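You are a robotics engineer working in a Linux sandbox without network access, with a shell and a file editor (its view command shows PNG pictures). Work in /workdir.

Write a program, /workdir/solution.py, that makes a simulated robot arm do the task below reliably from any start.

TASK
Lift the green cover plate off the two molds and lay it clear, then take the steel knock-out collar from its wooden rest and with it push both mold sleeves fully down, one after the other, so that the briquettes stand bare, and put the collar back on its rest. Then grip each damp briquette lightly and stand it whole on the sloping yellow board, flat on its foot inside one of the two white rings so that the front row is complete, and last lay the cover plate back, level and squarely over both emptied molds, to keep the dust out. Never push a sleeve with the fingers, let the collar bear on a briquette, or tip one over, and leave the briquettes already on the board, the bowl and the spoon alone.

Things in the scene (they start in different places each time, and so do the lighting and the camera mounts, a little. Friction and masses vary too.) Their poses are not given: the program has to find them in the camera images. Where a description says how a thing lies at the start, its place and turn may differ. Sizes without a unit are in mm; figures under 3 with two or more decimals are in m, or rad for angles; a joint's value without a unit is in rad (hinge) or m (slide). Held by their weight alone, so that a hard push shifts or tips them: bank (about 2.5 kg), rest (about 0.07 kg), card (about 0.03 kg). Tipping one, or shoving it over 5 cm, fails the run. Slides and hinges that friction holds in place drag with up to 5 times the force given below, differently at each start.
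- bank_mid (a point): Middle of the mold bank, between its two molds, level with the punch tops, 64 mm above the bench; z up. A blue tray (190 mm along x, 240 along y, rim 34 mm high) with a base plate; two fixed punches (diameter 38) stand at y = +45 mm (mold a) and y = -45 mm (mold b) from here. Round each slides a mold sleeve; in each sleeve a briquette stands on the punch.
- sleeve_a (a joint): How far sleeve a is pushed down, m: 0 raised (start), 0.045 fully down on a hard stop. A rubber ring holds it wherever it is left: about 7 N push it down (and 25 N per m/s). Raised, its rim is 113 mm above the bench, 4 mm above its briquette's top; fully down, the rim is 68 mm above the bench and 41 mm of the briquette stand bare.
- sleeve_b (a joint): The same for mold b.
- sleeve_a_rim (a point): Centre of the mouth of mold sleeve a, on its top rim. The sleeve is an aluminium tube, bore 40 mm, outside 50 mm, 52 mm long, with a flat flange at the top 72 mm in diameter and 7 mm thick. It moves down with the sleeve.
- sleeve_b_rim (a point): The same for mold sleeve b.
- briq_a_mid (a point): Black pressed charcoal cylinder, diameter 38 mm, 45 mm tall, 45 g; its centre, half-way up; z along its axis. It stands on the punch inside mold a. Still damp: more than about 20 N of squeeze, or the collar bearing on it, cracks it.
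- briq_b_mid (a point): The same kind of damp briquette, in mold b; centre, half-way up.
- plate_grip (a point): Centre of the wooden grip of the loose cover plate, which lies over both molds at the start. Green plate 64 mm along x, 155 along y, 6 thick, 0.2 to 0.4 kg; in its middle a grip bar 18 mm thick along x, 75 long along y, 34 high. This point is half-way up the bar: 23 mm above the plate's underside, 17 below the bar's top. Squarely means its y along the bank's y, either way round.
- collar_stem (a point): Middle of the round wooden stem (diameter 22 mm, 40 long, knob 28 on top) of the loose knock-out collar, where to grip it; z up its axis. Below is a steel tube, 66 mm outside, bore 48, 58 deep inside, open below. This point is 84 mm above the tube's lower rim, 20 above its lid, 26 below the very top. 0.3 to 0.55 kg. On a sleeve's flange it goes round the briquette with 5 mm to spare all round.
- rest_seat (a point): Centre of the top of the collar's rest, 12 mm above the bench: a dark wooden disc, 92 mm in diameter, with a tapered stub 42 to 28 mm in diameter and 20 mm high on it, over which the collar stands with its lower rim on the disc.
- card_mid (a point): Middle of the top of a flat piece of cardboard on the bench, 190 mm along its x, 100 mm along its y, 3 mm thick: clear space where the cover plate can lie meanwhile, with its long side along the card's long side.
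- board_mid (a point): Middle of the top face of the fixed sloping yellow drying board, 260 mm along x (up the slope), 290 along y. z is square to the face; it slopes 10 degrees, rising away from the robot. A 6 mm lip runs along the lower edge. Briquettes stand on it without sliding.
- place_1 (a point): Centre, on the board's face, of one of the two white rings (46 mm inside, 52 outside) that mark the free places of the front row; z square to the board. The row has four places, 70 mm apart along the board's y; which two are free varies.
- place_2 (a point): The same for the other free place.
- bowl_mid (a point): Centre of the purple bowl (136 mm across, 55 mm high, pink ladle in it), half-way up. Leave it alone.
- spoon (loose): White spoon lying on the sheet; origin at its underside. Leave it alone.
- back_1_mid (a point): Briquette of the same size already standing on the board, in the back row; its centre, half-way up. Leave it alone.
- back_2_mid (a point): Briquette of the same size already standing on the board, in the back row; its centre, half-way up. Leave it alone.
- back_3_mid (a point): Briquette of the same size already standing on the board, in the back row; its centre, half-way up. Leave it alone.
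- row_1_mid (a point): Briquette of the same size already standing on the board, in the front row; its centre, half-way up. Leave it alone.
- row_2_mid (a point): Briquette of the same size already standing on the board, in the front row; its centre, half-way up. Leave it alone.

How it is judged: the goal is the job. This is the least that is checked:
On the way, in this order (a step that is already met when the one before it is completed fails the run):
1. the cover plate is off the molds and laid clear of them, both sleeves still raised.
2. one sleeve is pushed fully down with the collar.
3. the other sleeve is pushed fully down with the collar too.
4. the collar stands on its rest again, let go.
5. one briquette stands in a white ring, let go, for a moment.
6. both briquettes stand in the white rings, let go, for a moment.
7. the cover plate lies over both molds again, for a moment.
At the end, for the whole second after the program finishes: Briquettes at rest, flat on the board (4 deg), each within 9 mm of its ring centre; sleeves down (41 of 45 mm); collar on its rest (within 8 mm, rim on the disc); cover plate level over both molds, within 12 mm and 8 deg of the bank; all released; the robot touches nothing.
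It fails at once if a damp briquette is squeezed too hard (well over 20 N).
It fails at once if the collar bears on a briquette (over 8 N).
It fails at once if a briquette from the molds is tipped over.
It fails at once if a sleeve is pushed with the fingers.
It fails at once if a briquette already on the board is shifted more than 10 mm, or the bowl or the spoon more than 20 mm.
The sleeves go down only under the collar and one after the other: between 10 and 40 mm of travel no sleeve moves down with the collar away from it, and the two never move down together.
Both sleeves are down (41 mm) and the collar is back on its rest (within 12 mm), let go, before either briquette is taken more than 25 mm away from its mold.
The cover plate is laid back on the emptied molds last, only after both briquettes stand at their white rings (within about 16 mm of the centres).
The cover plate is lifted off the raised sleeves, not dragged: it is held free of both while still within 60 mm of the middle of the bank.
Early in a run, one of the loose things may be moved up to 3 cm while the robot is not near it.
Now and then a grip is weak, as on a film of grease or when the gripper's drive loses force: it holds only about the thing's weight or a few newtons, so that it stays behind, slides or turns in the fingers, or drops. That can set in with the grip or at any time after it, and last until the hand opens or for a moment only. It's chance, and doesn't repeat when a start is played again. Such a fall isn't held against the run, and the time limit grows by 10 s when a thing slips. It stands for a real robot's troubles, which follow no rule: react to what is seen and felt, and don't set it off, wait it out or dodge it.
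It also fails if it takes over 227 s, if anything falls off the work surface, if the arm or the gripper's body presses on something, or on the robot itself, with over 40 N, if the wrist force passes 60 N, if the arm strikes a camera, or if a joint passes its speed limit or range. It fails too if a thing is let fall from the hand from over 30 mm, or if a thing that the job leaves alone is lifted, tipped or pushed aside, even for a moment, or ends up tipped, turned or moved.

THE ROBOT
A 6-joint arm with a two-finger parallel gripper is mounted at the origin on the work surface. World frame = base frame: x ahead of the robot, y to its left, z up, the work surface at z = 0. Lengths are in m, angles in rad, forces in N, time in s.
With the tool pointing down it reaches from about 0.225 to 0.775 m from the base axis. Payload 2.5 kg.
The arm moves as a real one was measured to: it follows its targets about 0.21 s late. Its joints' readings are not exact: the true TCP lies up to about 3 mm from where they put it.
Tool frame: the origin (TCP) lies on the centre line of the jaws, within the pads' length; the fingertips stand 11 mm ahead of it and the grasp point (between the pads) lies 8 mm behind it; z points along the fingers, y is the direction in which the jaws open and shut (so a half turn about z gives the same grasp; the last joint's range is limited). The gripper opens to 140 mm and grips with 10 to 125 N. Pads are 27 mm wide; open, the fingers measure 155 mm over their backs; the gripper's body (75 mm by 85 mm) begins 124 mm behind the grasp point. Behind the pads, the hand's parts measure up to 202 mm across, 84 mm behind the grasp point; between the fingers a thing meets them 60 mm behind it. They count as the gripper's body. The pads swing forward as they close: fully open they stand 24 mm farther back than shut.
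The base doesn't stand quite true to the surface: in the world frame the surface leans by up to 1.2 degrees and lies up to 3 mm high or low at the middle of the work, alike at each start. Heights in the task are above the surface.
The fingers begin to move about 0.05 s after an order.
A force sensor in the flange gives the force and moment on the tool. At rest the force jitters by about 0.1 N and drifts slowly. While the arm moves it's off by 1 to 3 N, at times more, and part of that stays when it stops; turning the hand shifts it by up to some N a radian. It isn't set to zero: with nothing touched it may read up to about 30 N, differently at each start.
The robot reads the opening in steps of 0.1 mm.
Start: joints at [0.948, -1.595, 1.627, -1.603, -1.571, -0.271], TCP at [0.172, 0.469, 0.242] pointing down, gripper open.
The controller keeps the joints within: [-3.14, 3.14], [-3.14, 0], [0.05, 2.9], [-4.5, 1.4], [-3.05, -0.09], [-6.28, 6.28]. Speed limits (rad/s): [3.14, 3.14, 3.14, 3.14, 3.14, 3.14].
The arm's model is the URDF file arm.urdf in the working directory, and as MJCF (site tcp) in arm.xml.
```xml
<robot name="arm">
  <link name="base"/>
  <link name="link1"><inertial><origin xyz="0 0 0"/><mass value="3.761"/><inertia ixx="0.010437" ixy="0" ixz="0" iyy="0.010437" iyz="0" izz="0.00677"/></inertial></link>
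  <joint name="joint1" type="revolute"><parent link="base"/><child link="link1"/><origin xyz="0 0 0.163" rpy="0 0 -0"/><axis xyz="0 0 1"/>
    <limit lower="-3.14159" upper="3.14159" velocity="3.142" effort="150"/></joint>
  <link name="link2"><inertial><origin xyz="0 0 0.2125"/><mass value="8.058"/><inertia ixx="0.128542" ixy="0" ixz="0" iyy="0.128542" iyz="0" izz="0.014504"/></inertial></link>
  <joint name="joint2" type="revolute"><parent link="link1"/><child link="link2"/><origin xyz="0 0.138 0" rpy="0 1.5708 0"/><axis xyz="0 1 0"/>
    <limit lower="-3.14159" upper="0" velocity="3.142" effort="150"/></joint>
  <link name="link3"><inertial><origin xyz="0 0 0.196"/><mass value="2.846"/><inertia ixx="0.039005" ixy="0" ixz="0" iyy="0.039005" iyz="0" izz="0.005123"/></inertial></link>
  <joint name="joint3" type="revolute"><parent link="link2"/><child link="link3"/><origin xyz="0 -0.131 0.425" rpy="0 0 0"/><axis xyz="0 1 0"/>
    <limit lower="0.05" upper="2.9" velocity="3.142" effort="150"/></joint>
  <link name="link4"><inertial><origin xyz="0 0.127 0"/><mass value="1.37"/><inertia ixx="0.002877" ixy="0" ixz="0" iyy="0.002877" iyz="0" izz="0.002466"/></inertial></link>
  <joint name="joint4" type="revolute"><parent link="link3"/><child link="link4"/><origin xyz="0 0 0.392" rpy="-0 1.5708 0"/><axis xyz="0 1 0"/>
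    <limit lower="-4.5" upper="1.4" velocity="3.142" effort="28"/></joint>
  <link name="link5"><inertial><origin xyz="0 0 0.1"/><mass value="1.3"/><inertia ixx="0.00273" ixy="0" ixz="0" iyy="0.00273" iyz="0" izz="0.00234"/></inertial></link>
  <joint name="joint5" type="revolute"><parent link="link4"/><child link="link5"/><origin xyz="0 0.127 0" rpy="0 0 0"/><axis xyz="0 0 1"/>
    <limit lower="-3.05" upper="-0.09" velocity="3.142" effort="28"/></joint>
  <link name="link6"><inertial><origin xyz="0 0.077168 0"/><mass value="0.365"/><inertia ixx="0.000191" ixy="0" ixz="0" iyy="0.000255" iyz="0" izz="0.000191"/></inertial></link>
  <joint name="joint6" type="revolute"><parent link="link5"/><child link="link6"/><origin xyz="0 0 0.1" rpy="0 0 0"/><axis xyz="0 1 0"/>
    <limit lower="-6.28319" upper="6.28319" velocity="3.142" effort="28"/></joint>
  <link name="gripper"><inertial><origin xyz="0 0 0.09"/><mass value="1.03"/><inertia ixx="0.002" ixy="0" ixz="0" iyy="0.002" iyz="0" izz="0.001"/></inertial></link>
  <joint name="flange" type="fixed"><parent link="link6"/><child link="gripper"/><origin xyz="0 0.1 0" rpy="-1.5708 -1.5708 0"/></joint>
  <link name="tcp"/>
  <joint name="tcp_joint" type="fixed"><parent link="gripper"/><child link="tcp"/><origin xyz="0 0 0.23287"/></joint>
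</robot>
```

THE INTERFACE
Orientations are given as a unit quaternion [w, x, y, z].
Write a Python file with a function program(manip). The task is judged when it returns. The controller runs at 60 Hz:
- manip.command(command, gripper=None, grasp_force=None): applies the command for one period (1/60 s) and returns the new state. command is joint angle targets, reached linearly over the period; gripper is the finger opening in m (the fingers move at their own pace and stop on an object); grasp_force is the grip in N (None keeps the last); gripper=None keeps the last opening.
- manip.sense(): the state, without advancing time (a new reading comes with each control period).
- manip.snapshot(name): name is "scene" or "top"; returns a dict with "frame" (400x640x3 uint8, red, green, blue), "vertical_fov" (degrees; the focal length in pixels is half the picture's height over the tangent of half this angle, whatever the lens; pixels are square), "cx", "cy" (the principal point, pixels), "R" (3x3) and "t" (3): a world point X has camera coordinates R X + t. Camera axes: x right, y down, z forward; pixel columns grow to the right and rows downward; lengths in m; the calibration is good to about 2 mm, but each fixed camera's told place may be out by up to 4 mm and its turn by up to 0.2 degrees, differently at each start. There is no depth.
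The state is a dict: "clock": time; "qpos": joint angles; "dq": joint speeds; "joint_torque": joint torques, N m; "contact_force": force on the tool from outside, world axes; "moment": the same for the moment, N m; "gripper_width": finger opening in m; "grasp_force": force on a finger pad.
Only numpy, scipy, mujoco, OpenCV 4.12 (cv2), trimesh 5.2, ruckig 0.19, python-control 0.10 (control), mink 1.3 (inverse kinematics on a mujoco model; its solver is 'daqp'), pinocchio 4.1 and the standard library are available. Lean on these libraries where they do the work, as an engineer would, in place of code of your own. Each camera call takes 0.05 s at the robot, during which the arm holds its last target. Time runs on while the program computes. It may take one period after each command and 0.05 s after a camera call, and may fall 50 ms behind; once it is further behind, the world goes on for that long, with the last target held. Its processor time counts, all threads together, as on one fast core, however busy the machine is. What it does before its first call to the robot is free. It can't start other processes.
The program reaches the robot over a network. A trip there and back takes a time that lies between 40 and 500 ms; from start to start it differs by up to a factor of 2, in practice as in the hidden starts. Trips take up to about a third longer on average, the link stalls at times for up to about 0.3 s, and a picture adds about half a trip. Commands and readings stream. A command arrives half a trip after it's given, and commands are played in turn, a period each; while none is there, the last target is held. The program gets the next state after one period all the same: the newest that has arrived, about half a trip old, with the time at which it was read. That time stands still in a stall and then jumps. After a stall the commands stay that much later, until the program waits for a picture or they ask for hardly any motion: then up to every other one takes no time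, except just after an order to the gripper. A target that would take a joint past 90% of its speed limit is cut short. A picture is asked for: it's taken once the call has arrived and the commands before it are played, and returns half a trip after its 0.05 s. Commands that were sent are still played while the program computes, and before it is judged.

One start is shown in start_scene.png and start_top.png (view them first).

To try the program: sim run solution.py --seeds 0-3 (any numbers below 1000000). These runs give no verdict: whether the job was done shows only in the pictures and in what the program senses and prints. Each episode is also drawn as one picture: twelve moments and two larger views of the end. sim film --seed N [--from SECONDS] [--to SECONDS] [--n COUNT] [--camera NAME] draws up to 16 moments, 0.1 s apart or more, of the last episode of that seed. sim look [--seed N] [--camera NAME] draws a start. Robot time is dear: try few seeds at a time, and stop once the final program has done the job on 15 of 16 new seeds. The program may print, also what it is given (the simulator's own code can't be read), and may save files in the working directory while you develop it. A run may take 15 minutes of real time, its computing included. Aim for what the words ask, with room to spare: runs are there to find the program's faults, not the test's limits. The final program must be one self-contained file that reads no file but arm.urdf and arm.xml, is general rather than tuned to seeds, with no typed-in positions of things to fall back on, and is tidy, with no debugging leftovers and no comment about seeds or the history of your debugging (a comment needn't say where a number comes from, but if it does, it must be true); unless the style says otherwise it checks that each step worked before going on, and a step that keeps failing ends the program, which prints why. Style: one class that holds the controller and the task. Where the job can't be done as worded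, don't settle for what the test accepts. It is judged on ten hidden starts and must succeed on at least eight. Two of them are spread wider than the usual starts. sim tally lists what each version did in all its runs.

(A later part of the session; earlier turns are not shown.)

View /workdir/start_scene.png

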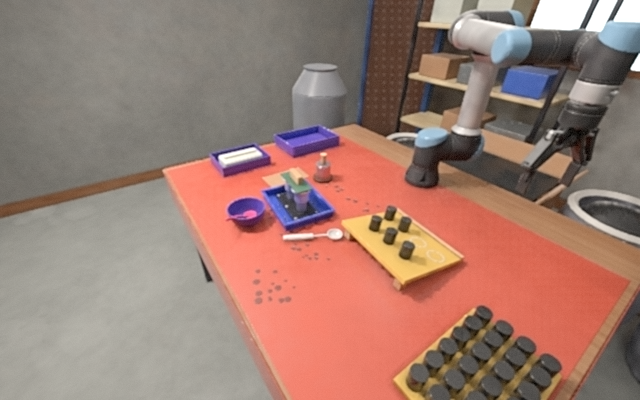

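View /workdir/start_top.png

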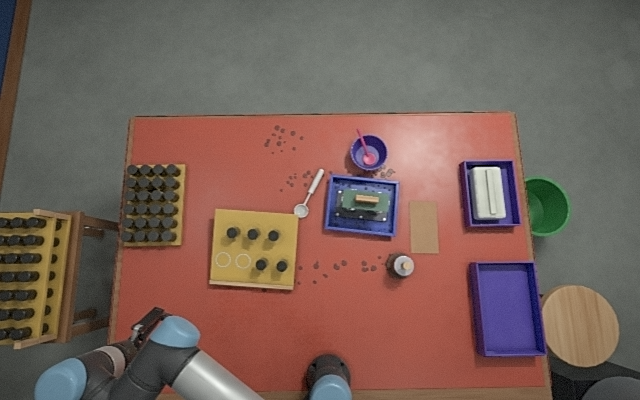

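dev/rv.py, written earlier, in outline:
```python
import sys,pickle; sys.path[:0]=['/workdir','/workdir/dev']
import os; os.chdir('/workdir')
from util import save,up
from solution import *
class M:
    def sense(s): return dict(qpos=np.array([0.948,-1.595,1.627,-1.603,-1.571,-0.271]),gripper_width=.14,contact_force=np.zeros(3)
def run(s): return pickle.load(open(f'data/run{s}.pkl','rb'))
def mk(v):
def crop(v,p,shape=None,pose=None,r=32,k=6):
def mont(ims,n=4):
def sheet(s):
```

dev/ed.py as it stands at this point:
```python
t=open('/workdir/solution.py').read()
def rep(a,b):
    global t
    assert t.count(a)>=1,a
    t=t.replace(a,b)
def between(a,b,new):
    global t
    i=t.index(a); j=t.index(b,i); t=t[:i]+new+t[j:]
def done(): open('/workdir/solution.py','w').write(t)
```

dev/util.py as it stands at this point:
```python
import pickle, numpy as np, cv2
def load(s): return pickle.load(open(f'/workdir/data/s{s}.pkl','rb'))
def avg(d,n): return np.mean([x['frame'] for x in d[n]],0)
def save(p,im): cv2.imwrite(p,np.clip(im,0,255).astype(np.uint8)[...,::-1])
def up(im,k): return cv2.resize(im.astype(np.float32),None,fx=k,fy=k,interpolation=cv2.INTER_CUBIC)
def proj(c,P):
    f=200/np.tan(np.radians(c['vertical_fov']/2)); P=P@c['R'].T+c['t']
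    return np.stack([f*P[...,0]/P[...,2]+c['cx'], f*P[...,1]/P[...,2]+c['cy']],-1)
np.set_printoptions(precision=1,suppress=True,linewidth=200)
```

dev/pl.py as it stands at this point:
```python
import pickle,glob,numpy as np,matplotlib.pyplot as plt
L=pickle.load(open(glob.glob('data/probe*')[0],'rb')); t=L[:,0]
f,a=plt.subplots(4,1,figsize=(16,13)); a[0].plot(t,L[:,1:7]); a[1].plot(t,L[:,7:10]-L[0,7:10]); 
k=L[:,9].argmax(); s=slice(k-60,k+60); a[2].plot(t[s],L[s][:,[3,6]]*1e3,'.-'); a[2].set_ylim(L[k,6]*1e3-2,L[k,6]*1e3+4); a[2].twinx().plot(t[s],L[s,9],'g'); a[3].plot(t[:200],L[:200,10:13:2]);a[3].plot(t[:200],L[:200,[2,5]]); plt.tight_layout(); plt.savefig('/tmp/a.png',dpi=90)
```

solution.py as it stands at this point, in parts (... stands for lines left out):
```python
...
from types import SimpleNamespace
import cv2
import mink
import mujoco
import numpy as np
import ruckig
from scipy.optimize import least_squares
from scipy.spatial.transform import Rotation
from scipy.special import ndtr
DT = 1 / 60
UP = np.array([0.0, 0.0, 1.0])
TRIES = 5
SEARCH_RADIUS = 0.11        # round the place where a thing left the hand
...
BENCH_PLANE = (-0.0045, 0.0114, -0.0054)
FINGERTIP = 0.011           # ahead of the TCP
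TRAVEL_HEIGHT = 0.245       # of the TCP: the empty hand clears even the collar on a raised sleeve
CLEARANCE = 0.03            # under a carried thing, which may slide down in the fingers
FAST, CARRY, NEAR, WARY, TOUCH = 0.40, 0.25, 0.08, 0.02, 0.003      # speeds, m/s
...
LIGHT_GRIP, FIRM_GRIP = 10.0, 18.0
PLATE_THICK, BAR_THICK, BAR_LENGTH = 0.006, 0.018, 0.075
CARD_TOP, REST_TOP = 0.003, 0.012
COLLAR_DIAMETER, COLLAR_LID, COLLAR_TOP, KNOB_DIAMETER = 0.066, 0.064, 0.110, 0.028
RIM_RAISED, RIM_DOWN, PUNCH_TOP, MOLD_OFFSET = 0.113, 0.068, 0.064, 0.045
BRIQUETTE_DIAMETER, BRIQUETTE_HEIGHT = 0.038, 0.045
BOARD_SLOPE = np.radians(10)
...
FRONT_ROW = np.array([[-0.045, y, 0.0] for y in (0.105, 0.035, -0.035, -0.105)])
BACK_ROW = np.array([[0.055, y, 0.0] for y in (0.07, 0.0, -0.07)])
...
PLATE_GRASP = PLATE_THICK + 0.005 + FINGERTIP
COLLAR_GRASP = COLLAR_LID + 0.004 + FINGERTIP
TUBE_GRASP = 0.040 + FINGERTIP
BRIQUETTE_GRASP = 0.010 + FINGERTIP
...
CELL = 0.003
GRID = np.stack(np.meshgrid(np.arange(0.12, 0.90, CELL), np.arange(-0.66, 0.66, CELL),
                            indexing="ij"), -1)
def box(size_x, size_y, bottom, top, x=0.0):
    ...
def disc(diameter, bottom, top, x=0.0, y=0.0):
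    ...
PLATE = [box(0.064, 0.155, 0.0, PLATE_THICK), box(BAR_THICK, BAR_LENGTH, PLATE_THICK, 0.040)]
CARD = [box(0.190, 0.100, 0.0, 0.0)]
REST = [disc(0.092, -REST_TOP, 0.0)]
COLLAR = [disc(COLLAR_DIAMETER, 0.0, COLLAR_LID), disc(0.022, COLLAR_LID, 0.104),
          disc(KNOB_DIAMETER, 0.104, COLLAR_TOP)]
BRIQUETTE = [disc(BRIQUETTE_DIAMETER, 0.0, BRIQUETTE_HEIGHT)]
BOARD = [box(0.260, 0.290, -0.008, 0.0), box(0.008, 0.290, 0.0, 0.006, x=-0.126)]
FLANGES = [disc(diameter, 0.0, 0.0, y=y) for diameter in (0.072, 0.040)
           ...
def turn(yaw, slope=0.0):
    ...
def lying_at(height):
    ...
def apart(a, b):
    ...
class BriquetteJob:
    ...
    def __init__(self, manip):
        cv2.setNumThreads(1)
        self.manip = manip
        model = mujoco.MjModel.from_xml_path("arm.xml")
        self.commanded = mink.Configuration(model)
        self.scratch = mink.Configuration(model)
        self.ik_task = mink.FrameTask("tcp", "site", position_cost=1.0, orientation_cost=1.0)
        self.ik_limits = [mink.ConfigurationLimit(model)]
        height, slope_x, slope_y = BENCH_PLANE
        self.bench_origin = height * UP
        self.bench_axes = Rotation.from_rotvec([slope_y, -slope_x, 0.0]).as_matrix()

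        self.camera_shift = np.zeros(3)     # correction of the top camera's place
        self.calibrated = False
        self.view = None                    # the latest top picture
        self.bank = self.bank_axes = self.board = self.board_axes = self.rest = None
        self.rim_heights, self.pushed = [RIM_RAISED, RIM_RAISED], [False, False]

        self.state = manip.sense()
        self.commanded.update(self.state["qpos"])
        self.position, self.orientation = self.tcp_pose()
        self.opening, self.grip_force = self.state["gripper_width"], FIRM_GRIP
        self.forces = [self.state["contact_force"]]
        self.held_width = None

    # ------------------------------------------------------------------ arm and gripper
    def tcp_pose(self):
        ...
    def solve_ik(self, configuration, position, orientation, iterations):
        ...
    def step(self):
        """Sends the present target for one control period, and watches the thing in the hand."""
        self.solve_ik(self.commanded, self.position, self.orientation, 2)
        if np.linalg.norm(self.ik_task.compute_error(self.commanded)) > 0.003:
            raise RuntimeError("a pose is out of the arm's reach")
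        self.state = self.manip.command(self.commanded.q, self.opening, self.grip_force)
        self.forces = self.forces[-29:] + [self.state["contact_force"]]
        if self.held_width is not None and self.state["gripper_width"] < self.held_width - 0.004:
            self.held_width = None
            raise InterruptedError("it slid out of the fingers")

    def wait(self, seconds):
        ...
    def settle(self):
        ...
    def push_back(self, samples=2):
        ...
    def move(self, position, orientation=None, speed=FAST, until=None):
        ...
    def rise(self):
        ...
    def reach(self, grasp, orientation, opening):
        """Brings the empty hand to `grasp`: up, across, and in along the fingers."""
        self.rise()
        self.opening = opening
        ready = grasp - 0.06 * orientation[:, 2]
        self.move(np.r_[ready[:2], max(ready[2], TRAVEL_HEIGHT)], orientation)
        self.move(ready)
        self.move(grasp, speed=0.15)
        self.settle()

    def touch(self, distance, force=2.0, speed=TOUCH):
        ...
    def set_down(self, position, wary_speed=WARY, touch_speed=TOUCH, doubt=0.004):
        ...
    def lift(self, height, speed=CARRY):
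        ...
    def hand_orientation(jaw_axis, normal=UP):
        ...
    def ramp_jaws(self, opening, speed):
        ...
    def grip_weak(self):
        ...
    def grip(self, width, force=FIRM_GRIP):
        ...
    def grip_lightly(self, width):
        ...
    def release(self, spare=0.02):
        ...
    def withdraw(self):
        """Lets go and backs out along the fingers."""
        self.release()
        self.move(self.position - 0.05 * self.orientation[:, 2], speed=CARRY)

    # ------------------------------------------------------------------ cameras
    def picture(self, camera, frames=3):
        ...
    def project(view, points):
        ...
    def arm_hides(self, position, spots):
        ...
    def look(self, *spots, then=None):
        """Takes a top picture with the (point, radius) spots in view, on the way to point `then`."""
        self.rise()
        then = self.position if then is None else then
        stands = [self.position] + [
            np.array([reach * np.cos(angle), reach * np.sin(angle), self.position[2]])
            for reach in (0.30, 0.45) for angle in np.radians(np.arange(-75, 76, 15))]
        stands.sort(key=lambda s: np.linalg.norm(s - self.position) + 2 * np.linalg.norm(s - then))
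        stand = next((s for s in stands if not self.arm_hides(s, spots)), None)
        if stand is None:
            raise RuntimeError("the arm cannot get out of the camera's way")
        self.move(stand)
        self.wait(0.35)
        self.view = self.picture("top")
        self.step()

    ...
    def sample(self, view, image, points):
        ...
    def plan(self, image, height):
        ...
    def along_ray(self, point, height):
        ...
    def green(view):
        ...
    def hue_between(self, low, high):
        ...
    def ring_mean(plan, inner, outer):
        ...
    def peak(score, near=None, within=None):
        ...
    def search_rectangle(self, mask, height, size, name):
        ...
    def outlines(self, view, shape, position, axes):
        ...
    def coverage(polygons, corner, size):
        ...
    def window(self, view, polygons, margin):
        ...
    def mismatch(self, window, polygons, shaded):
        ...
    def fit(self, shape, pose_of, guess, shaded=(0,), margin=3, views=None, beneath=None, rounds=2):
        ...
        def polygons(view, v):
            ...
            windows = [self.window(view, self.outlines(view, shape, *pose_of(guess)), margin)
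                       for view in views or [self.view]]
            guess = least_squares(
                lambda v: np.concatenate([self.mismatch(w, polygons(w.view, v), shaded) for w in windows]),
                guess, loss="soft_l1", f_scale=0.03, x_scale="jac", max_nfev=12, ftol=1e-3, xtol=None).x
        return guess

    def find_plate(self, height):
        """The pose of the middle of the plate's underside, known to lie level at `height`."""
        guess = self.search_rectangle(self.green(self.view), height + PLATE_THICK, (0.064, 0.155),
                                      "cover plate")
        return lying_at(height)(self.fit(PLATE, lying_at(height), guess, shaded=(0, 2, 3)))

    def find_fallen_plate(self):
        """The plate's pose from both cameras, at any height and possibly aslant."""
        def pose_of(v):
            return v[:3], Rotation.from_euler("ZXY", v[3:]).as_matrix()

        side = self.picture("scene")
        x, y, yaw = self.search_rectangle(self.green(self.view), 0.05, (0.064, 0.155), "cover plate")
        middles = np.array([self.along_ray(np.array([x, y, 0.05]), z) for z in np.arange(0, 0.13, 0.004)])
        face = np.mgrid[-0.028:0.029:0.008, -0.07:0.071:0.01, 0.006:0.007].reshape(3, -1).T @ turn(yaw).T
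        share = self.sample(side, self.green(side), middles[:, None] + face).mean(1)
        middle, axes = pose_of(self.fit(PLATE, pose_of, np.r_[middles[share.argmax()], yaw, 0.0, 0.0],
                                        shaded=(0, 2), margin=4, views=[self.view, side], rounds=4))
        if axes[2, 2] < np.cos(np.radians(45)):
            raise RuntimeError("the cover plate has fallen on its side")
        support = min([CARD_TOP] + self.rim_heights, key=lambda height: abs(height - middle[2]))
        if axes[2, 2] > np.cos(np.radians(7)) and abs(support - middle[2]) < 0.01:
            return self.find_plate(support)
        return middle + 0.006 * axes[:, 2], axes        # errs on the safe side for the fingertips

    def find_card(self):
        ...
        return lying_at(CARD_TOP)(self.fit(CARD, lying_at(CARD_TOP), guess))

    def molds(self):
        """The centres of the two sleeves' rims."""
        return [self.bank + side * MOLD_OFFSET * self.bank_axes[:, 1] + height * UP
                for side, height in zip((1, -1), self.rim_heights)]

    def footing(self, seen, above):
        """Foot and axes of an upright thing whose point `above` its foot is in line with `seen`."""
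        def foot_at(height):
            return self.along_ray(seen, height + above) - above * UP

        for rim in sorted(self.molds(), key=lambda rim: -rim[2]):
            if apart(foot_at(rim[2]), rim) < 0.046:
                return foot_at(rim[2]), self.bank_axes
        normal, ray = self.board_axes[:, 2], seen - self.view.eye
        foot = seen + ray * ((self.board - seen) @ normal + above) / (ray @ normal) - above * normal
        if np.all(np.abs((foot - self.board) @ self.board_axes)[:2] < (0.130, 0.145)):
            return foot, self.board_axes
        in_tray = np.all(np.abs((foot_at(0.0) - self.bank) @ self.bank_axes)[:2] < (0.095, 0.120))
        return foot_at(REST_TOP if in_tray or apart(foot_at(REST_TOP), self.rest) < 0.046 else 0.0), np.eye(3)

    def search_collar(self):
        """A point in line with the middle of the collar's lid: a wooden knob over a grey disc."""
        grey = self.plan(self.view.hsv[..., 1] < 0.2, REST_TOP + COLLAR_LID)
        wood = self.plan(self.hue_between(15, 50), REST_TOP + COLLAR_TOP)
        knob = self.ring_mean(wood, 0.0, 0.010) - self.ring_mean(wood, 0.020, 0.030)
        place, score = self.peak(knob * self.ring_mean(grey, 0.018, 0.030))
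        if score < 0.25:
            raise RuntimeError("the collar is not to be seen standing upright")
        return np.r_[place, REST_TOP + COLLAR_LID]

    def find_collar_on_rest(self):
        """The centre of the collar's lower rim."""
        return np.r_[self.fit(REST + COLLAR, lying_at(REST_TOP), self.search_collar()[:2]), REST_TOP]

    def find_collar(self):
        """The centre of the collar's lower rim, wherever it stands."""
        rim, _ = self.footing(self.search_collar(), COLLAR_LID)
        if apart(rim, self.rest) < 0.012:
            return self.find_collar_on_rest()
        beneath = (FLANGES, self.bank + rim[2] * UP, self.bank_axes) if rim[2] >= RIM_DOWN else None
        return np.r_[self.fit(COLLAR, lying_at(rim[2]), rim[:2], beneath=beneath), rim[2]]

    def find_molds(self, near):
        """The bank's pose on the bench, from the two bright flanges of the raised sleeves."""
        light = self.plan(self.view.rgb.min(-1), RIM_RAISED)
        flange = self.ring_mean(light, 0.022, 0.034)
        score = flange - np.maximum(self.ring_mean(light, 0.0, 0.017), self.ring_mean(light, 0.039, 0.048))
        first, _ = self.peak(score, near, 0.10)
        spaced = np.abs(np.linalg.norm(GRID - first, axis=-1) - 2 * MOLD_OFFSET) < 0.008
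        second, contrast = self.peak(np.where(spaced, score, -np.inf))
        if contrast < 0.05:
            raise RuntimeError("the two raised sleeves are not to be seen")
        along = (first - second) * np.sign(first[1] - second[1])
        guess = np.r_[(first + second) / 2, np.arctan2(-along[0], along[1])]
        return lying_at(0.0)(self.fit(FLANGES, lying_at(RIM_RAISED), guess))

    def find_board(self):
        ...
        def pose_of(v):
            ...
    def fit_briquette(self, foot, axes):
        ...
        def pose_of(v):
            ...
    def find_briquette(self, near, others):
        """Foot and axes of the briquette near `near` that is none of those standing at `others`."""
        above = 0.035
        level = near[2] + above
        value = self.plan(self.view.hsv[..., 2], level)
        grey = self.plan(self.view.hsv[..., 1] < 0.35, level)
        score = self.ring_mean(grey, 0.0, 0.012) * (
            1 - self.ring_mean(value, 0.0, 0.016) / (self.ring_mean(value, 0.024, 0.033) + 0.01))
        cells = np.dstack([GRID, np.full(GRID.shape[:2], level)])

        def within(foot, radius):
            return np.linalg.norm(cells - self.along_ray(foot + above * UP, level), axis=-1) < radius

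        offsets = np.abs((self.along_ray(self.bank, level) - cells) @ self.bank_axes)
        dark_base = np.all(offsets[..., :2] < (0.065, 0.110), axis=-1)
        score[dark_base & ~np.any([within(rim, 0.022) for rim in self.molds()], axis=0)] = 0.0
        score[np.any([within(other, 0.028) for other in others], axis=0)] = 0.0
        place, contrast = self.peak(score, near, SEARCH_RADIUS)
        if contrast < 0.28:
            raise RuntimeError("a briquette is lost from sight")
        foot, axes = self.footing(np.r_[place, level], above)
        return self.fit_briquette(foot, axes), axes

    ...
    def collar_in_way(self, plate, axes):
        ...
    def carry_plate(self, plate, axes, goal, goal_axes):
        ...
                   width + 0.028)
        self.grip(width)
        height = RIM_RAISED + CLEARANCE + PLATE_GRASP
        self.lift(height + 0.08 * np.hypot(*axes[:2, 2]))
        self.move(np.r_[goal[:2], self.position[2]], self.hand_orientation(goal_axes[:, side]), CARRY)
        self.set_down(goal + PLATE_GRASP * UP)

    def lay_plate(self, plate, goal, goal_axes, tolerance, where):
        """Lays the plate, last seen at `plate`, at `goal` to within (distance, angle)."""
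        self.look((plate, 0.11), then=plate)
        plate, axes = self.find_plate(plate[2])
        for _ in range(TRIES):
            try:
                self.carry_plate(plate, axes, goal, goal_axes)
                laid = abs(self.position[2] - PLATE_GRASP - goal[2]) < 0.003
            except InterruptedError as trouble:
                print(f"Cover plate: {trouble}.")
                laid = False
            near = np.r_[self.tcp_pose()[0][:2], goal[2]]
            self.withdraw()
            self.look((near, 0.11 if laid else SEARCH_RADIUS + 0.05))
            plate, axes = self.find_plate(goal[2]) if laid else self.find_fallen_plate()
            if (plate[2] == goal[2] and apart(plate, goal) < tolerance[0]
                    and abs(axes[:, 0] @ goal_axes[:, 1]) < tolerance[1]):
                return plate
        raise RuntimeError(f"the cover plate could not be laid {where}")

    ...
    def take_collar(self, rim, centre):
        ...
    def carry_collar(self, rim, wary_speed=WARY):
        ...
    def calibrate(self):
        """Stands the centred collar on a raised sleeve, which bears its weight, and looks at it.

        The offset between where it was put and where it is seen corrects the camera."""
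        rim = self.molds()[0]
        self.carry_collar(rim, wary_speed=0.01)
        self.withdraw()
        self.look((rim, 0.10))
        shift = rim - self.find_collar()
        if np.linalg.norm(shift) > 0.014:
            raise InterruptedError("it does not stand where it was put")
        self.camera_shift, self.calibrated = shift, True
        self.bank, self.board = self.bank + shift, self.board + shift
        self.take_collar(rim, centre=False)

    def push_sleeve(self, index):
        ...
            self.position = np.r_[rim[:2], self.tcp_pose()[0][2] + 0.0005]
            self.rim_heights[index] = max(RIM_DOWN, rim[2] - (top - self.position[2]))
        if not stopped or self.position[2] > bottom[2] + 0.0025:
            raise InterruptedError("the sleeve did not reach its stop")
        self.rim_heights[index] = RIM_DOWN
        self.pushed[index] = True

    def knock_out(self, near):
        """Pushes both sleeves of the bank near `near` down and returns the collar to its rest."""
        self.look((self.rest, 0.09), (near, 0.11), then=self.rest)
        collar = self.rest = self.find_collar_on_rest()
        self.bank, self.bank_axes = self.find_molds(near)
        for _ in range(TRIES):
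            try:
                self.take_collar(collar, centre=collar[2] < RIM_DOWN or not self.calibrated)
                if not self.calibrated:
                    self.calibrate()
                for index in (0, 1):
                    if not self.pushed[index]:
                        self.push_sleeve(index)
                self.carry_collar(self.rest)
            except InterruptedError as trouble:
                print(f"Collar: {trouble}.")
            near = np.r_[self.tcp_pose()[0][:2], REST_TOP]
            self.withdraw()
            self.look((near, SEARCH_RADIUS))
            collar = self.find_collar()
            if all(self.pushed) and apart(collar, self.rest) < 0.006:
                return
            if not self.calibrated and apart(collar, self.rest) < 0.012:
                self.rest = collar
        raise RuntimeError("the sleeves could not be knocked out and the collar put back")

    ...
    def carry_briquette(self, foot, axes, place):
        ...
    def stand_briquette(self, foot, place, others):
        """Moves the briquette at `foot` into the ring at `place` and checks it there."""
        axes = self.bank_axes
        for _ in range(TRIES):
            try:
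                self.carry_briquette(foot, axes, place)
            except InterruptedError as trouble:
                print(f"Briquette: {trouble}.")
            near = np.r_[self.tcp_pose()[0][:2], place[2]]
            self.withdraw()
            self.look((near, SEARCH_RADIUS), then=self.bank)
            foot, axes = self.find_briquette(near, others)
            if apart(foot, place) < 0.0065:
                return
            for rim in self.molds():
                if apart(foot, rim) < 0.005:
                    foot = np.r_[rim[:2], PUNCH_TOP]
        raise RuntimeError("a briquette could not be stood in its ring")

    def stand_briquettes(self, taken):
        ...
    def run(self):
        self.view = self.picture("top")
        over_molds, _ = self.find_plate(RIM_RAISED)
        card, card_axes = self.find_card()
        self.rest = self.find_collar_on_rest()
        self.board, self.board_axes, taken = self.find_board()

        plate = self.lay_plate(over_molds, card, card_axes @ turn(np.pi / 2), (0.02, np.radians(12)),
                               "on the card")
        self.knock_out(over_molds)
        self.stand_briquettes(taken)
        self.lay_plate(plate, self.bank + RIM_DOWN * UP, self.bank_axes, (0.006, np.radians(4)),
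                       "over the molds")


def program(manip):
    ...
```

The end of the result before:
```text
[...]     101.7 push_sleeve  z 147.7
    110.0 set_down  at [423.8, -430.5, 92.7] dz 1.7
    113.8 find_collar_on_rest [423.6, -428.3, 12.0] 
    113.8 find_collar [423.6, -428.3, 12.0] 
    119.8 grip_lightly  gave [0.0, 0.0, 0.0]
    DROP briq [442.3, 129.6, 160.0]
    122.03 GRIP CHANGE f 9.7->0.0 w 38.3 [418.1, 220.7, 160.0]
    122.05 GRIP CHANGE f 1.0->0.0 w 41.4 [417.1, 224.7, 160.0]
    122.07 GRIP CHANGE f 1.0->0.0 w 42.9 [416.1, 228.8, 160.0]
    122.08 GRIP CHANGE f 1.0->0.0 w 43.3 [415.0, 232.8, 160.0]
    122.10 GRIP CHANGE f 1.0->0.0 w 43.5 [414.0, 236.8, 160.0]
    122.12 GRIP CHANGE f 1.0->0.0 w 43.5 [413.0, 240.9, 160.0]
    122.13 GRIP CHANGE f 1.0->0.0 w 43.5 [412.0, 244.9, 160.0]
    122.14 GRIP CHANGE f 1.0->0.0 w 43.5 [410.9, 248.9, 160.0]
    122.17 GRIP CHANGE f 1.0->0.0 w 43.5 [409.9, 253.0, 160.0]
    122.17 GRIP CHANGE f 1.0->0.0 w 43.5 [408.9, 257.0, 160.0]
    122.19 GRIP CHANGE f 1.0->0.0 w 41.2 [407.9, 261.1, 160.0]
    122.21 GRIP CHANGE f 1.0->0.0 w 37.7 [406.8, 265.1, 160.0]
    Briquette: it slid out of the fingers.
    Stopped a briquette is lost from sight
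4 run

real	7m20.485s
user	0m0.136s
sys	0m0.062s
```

```bash
cd /workdir/dev; python3 - <<'E'
from rv import *
ims=[]
def pair(s,t,p):
    V=list(map(mk,run(s)['views']))
    for c in('top','scene'):
        v=min([v for v in V if v.cam==c],key=lambda v:abs(v.t-t)); im=crop(v,p,r=48,k=4); cv2.putText(im,'%d %.0f'%(s,v.t),(5,20),0,.6,(255,255,255),2); ims.append(im)
pair(15,14.5,(.51,-.26,0));pair(15,25,(.51,-.26,0));pair(16,15.5,(.54,-.4,0));pair(16,56,(.54,-.4,0));pair(15,62,(.47,-.25,0));pair(15,99,(.47,-.25,0));pair(17,130,(.4,.25,0));pair(17,48,(.43,-.33,0))
save('/tmp/a.png',mont(ims))
E
cd ..; sim film --seed 14 --from 46.5 --to 53 --n 4 --camera scene
```

View /tmp/a.png

View /workdir/pics/part_3_14.png

```text
picture: /workdir/pics/part_3_14.png
```

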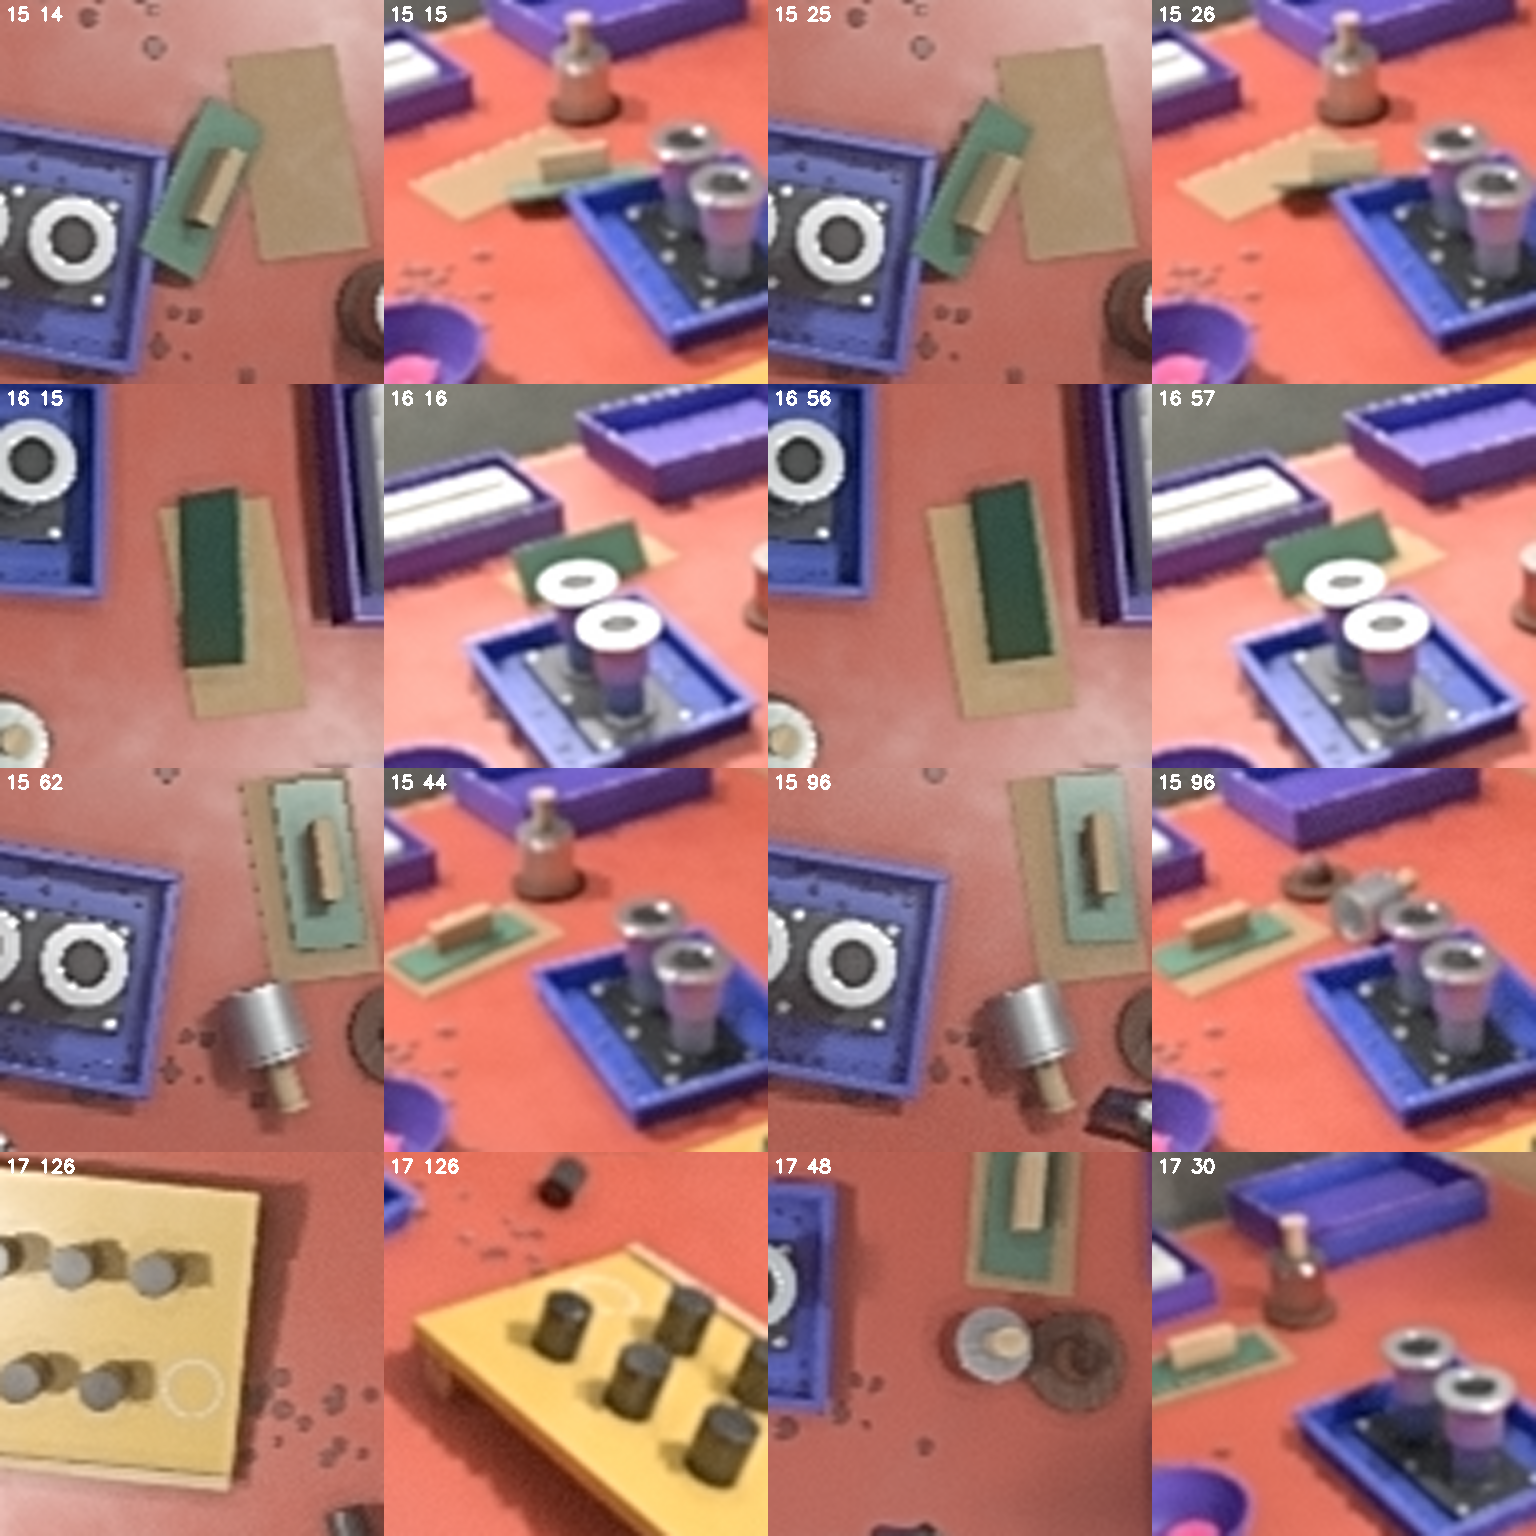

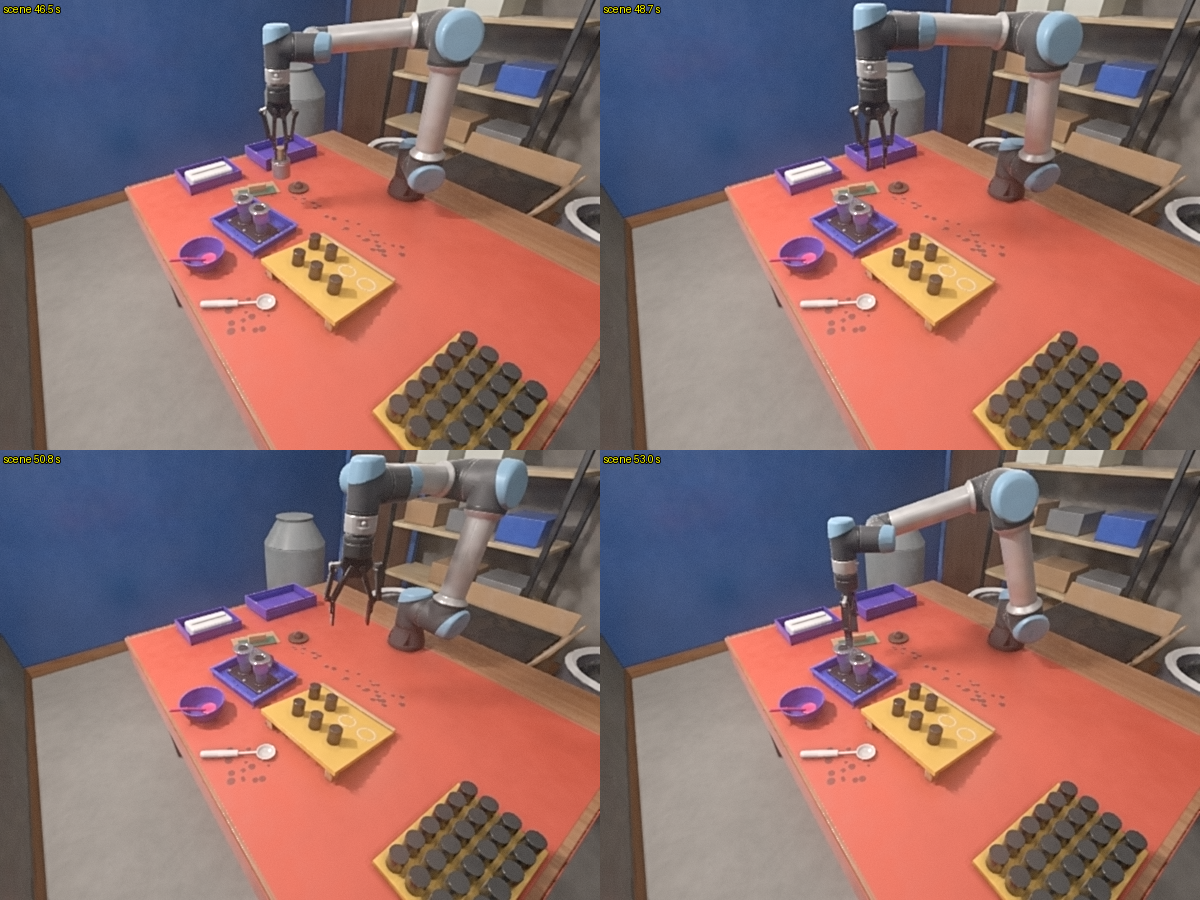

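```bash
cd /workdir/dev; python3 - <<'E'
from ed import *
between("        middle, axes = pose_of(self.fit(PLATE, pose_of","        support = min",'''        middle = middles[share.argmax()]
        bar = self.sample(self.view, self.hue_between(15, 50), (middle + face + 0.017 * UP)[None])[0]
        if bar.mean() < 0.12:
            raise RuntimeError("the cover plate has fallen with its grip underneath")
        lean_x, lean_y, _ = np.clip(bar @ face / bar.sum() @ turn(yaw) / 0.025, -0.6, 0.6)
        middle, axes = pose_of(self.fit(PLATE, pose_of, np.r_[middle, yaw, -lean_y, lean_x], shaded=(0, 2),
                                        margin=4, views=[self.view, side], rounds=4))
        if axes[2, 2] < np.cos(np.radians(45)):
            raise RuntimeError("the cover plate has fallen on its side")
''')
between("    def search_collar","    def find_molds",'''    def collar_colours(self):
        """Masks of bare steel and of wood in the top view, the cover plate and its card left out."""
        steel, wood = self.view.hsv[..., 1] < 0.2, self.hue_between(15, 50).astype(np.uint8)
        for polygon in self.outlines(self.view, PLATE, *self.plate):
            cv2.fillConvexPoly(wood, np.round(polygon).astype(np.int32), 0)
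        return steel & ~self.green(self.view), wood

    def search_collar(self):
        """A point in line with the middle of the standing collar's lid, or None: a knob on a disc."""
        steel, wood = self.collar_colours()
        steel, wood = self.plan(steel, REST_TOP + COLLAR_LID), self.plan(wood, REST_TOP + COLLAR_TOP)
        knob = self.ring_mean(wood, 0.0, 0.010) - self.ring_mean(wood, 0.020, 0.030)
        place, score = self.peak(knob * self.ring_mean(steel, 0.018, 0.030))
        return np.r_[place, REST_TOP + COLLAR_LID] if score > 0.4 else None

    def find_collar_on_rest(self):
        """The centre of the collar's lower rim."""
        lid = self.search_collar()
        if lid is None:
            raise RuntimeError("the collar is not to be seen on its rest")
        return np.r_[self.fit(REST + COLLAR, lying_at(REST_TOP), lid[:2]), REST_TOP]

    def find_collar(self):
        """The centre of the collar's lower rim wherever it stands, or None if it does not stand."""
        lid = self.search_collar()
        if lid is None:
            return None
        rim, _ = self.footing(lid, COLLAR_LID)
        if apart(rim, self.rest) < 0.012:
            return self.find_collar_on_rest()
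        beneath = (FLANGES, self.bank + rim[2] * UP, self.bank_axes) if rim[2] >= RIM_DOWN else None
        return np.r_[self.fit(COLLAR, lying_at(rim[2]), rim[:2], beneath=beneath), rim[2]]

    def find_lying_collar(self):
        """The knob's centre, and the direction from the tube to it, of the collar lying on the bench."""
        def pose_of(v):
            return np.array([v[0], v[1], COLLAR_DIAMETER / 2]), turn(v[2], -np.pi / 2)

        steel, wood = (self.plan(mask, COLLAR_DIAMETER / 2) for mask in self.collar_colours())
        stem = self.ring_mean(wood, 0.0, 0.009) - self.ring_mean(wood, 0.026, 0.034)
        tube = self.ring_mean(steel, 0.0, 0.024)
        best_score, best = 0.3, None
        for yaw in np.radians(np.arange(0, 360, 7.5)):
            along = turn(yaw)[:2, 0]
            place, score = self.peak(stem * np.roll(tube, np.round(0.056 * along / CELL).astype(int), (0, 1)))
            if score > best_score:
                best_score, best = score, np.r_[place - 0.088 * along, yaw]
        if best is None:
            raise RuntimeError("the collar is lost from sight")
        rim, axes = pose_of(self.fit(COLLAR, pose_of, best))
        return rim + (COLLAR_TOP - 0.003) * axes[:, 2], axes[:, 2]

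''')
rep("the cover plate and its card left out","the cover plate left out")
rep('''        in_tray = np.all(np.abs((foot_at(0.0) - self.bank) @ self.bank_axes)[:2] < (0.095, 0.120))
        return foot_at(REST_TOP if in_tray or apart(foot_at(REST_TOP), self.rest) < 0.046 else 0.0), np.eye(3)
''','''        if self.in_tray(foot_at(0.0)):
            raise RuntimeError("a thing has fallen into the tray, too close to the sleeves to grip")
        return foot_at(REST_TOP if apart(foot_at(REST_TOP), self.rest) < 0.046 else 0.0), np.eye(3)
''')
rep('''    def footing(self''','''    def in_tray(self, point):
        return np.all(np.abs((point - self.bank) @ self.bank_axes)[:2] < (0.095, 0.120))

    def footing(self''')
rep("self.bank = self.bank_axes = self.board = self.board_axes = self.rest = None","self.plate = None                   # its position and axes, as last seen\n        self.bank = self.bank_axes = self.board = self.board_axes = self.rest = None")
rep('''        shift = rim - self.find_collar()
        if np.linalg.norm(shift) > 0.014:
            raise InterruptedError("it does not stand where it was put")
''','''        seen = self.find_collar()
        if seen is None or np.linalg.norm(rim - seen) > 0.014:
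            raise InterruptedError("it does not stand where it was put")
        shift = rim - seen
''')
rep('''    def knock_out(self''','''    def right_collar(self):
        """Lifts the lying collar by its knob, so that it swings upright, and stands it on the bench."""
        knob, along = self.find_lying_collar()
        tube = knob - 0.075 * along
        if self.in_tray(knob) or self.in_tray(tube):
            raise RuntimeError("the collar has fallen into the tray, too close to the sleeves to grip")
        self.reach(knob - 0.004 * UP, self.hand_orientation(np.cross(UP, along)), 0.05)
        self.grip(KNOB_DIAMETER, LIGHT_GRIP)
        standing = np.r_[tube[:2], COLLAR_TOP - 0.007]
        self.move(np.r_[knob[:2] - 0.03 * along[:2], standing[2] + 0.015], speed=NEAR)
        self.move(standing + CLEARANCE * UP, speed=NEAR)
        self.set_down(standing)

    def knock_out(self''')
between("        for _ in range(TRIES):\n            try:\n                self.take_collar","        raise RuntimeError(\"the sleeves",'''        near = self.rest
        for _ in range(TRIES):
            try:
                if collar is None:
                    self.right_collar()
                else:
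                    self.take_collar(collar, centre=collar[2] < RIM_DOWN or not self.calibrated)
                    self.use_collar()
            except InterruptedError as trouble:
                print(f"Collar: {trouble}.")
            near = self.last_held
            self.withdraw()
            self.look((near, SEARCH_RADIUS))
            collar = self.find_collar()
            if collar is not None and all(self.pushed) and apart(collar, self.rest) < 0.006:
                return
            if collar is not None and not self.calibrated and apart(collar, self.rest) < 0.012:
                self.rest = collar
''')
rep("        near = self.rest\n","")
rep('''            near = self.last_held
            self.withdraw()
            self.look((near, SEARCH_RADIUS))''','''            self.withdraw()
            self.look((self.hand_spot, SEARCH_RADIUS))''')
rep('''    def right_collar(self''','''    def use_collar(self):
        """Does what is left to do with the held collar, and lowers it onto its rest."""
        if not self.calibrated:
            self.calibrate()
        for index in (0, 1):
            if not self.pushed[index]:
                self.push_sleeve(index)
        self.carry_collar(self.rest)

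    def right_collar(self''')
rep('''        """Lets go and backs out along the fingers."""
        self.release()
        self.move(self.position - 0.05 * self.orientation[:, 2], speed=CARRY)
''','''        """Lets go and backs out along the fingers."""
        self.release()
        if self.position[2] < TRAVEL_HEIGHT:
            self.move(self.position - 0.05 * self.orientation[:, 2], speed=CARRY)
''')
rep("            self.held_width = None\n            raise Int","            self.held_width = None\n            raise Int")
rep('''        if self.held_width is not None and self.state["gripper_width"] < self.held_width - 0.004:
            self.held_width = None
            raise InterruptedError("it slid out of the fingers")
''','''        if self.held_width is not None:
            self.left_at = np.r_[self.tcp_pose()[0][:2], 0.04]
            if self.state["gripper_width"] < self.held_width - 0.004:
                self.held_width = None
                raise InterruptedError("it slid out of the fingers")
''')
rep("        self.held_width = None\n\n    # ---","        self.held_width = None              # the opening while a thing is in the hand\n        self.left_at = None                 # where to look for the thing last handled\n\n    # ---")
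rep("        self.rise()\n        self.opening = opening\n","        self.rise()\n        self.opening, self.left_at = opening, grasp\n")
rep("self.hand_spot","self.left_at")
rep('''            near = np.r_[self.tcp_pose()[0][:2], goal[2]]
            self.withdraw()
            self.look((near, 0.11 if laid else SEARCH_RADIUS + 0.05))
            plate, axes = self.find_plate(goal[2]) if laid else self.find_fallen_plate()''','''            self.withdraw()
            self.look((self.left_at, 0.11 if laid else SEARCH_RADIUS + 0.05))
            plate, axes = self.plate = self.find_plate(goal[2]) if laid else self.find_fallen_plate()''')
rep('''            near = np.r_[self.tcp_pose()[0][:2], place[2]]
            self.withdraw()
            self.look((near, SEARCH_RADIUS), then=self.bank)
            foot, axes = self.find_briquette(near, others)''','''            self.withdraw()
            self.look((self.left_at, SEARCH_RADIUS), then=self.bank)
            foot, axes = self.find_briquette(self.left_at, others)''')
rep("level = near[2] + above","level = self.board[2] + above")
rep('''    def lay_plate(self, plate, goal, goal_axes, tolerance, where):
        """Lays the plate, last seen at `plate`, at `goal` to within (distance, angle)."""
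        self.look((plate, 0.11), then=plate)''','''    def lay_plate(self, goal, goal_axes, tolerance, where):
        """Lays the plate at `goal` to within `tolerance`, a (distance, angle)."""
        plate, _ = self.plate
        self.look((plate, 0.12), then=plate)''')
rep("                return plate\n","                return\n")
rep("laid = abs(self.position[2] - PLATE_GRASP - goal[2]) < 0.003","laid = abs(self.position[2] - PLATE_GRASP - goal[2]) < 0.007")
rep('over_molds, _ = self.find_plate(RIM_RAISED)','over_molds, _ = self.plate = self.find_plate(RIM_RAISED)')
rep('''        plate = self.lay_plate(over_molds, card, card_axes @ turn(np.pi / 2), (0.02, np.radians(12)),
                               "on the card")''','''        self.lay_plate(card, card_axes @ turn(np.pi / 2), (0.02, np.radians(12)), "on the card")''')
rep('''self.lay_plate(plate, self.bank + RIM_DOWN * UP, self.bank_axes, (0.006, np.radians(4)),
                       "over the molds")''','''self.lay_plate(self.bank + RIM_DOWN * UP, self.bank_axes, (0.006, np.radians(4)), "over the molds")''')
done()
E
cat > t7.py <<'E'
from rv import *
import util
ims=[]
def setup(s):
    r=run(s); J.__dict__.update(r['attrs']); return r,list(map(mk,r['views']))
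for s,t in [(15,14),(15,25),(15,43),(16,15),(17,14)]:
    r,V=setup(s); J.view=min([v for v in V if v.cam=='top'],key=lambda v:abs(v.t-t)); sc=min([v for v in V if v.cam=='scene'],key=lambda v:abs(v.t-t)); J.picture=lambda c:sc
    try:
        p,R=J.find_fallen_plate(); print(s,p*1e3,np.degrees(np.arccos(min(1,R[2,2])))); q=p-(.006*R[:,2] if R[2,2]<.9999 else 0); ims+=[crop(v,p,PLATE,(q,R)) for v in(J.view,sc)]
    except RuntimeError as e: print(s,e)
pk=J.peak; J.peak=lambda *a:(lambda r:(S.append(r[1]),r)[1])(pk(*a))
for s in (7,8,12,13,15,17):
    r,V=setup(s)
    for t,n,res in r['ev']:
        if n=='find_plate': J.plate=res
        if n in('find_collar','find_collar_on_rest'):
            S=[]; J.view=[v for v in V if v.cam=='top' and v.t<=t+.01][-1]; c=J.search_collar(); print(s,t,'%.2f'%S[0],end=' | ')
            if c is None:
                k,a=J.find_lying_collar(); print('lying %.2f'%max(S[1:]),k*1e3,a)
                if t<70: ims.append(crop(J.view,k,COLLAR,(k-.107*a,turn(np.arctan2(a[1],a[0]),-np.pi/2))))
    print()
save('/tmp/a.png',mont(ims))
E
python3 t7.py
```

View /tmp/a.png

```text
15 [ 513.56 -267.68   10.56] 38.634673902652075
15 [ 513.17 -267.      6.7 ] 31.435515183867082
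15 [ 553.4  -358.73    3.  ] 0.0
16 [ 537.71 -407.03   25.42] 33.52455294492502
17 [ 554.27 -296.9    -2.28] 20.381958027993452
7 0.0 0.74 | 7 20.9083 0.73 | 7 44.5667 0.99 | 7 85.8833 0.74 | 7 85.8833 0.74 | 
8 0.0 0.91 | 8 22.3667 0.90 | 8 44.65 1.00 | 8 83.7917 0.92 | 8 83.7917 0.92 | 
12 0.0 0.88 | 12 42.725 0.88 | 12 66.175 1.00 | 12 107.7667 0.89 | 12 107.7667 0.89 | 
13 0.0 0.95 | 13 22.05 0.94 | 13 45.6333 0.94 | 13 89.1167 0.94 | 13 89.1167 0.94 | 
15 0.0 0.86 | 15 45.5583 0.86 | 15 62.6 0.23 | lying 0.99 [ 342.53 -320.7    33.  ] [-0.98 -0.22  0.  ]
15 71.2833 0.22 | lying 0.99 [ 342.39 -319.28   33.  ] [-0.98 -0.22  0.  ]
15 79.5167 0.21 | lying 0.99 [ 342.38 -319.6    33.  ] [-0.97 -0.23  0.  ]
15 87.9167 0.22 | lying 0.99 [ 342.33 -319.52   33.  ] [-0.97 -0.22  0.  ]
15 96.4083 0.21 | lying 0.99 [ 342.41 -319.41   33.  ] [-0.98 -0.22  0.  ]

17 0.0 0.75 | 17 32.4 0.75 | 17 48.825 0.71 | 17 72.2167 1.00 | 17 113.8167 0.79 | 17 113.8167 0.79 |
```

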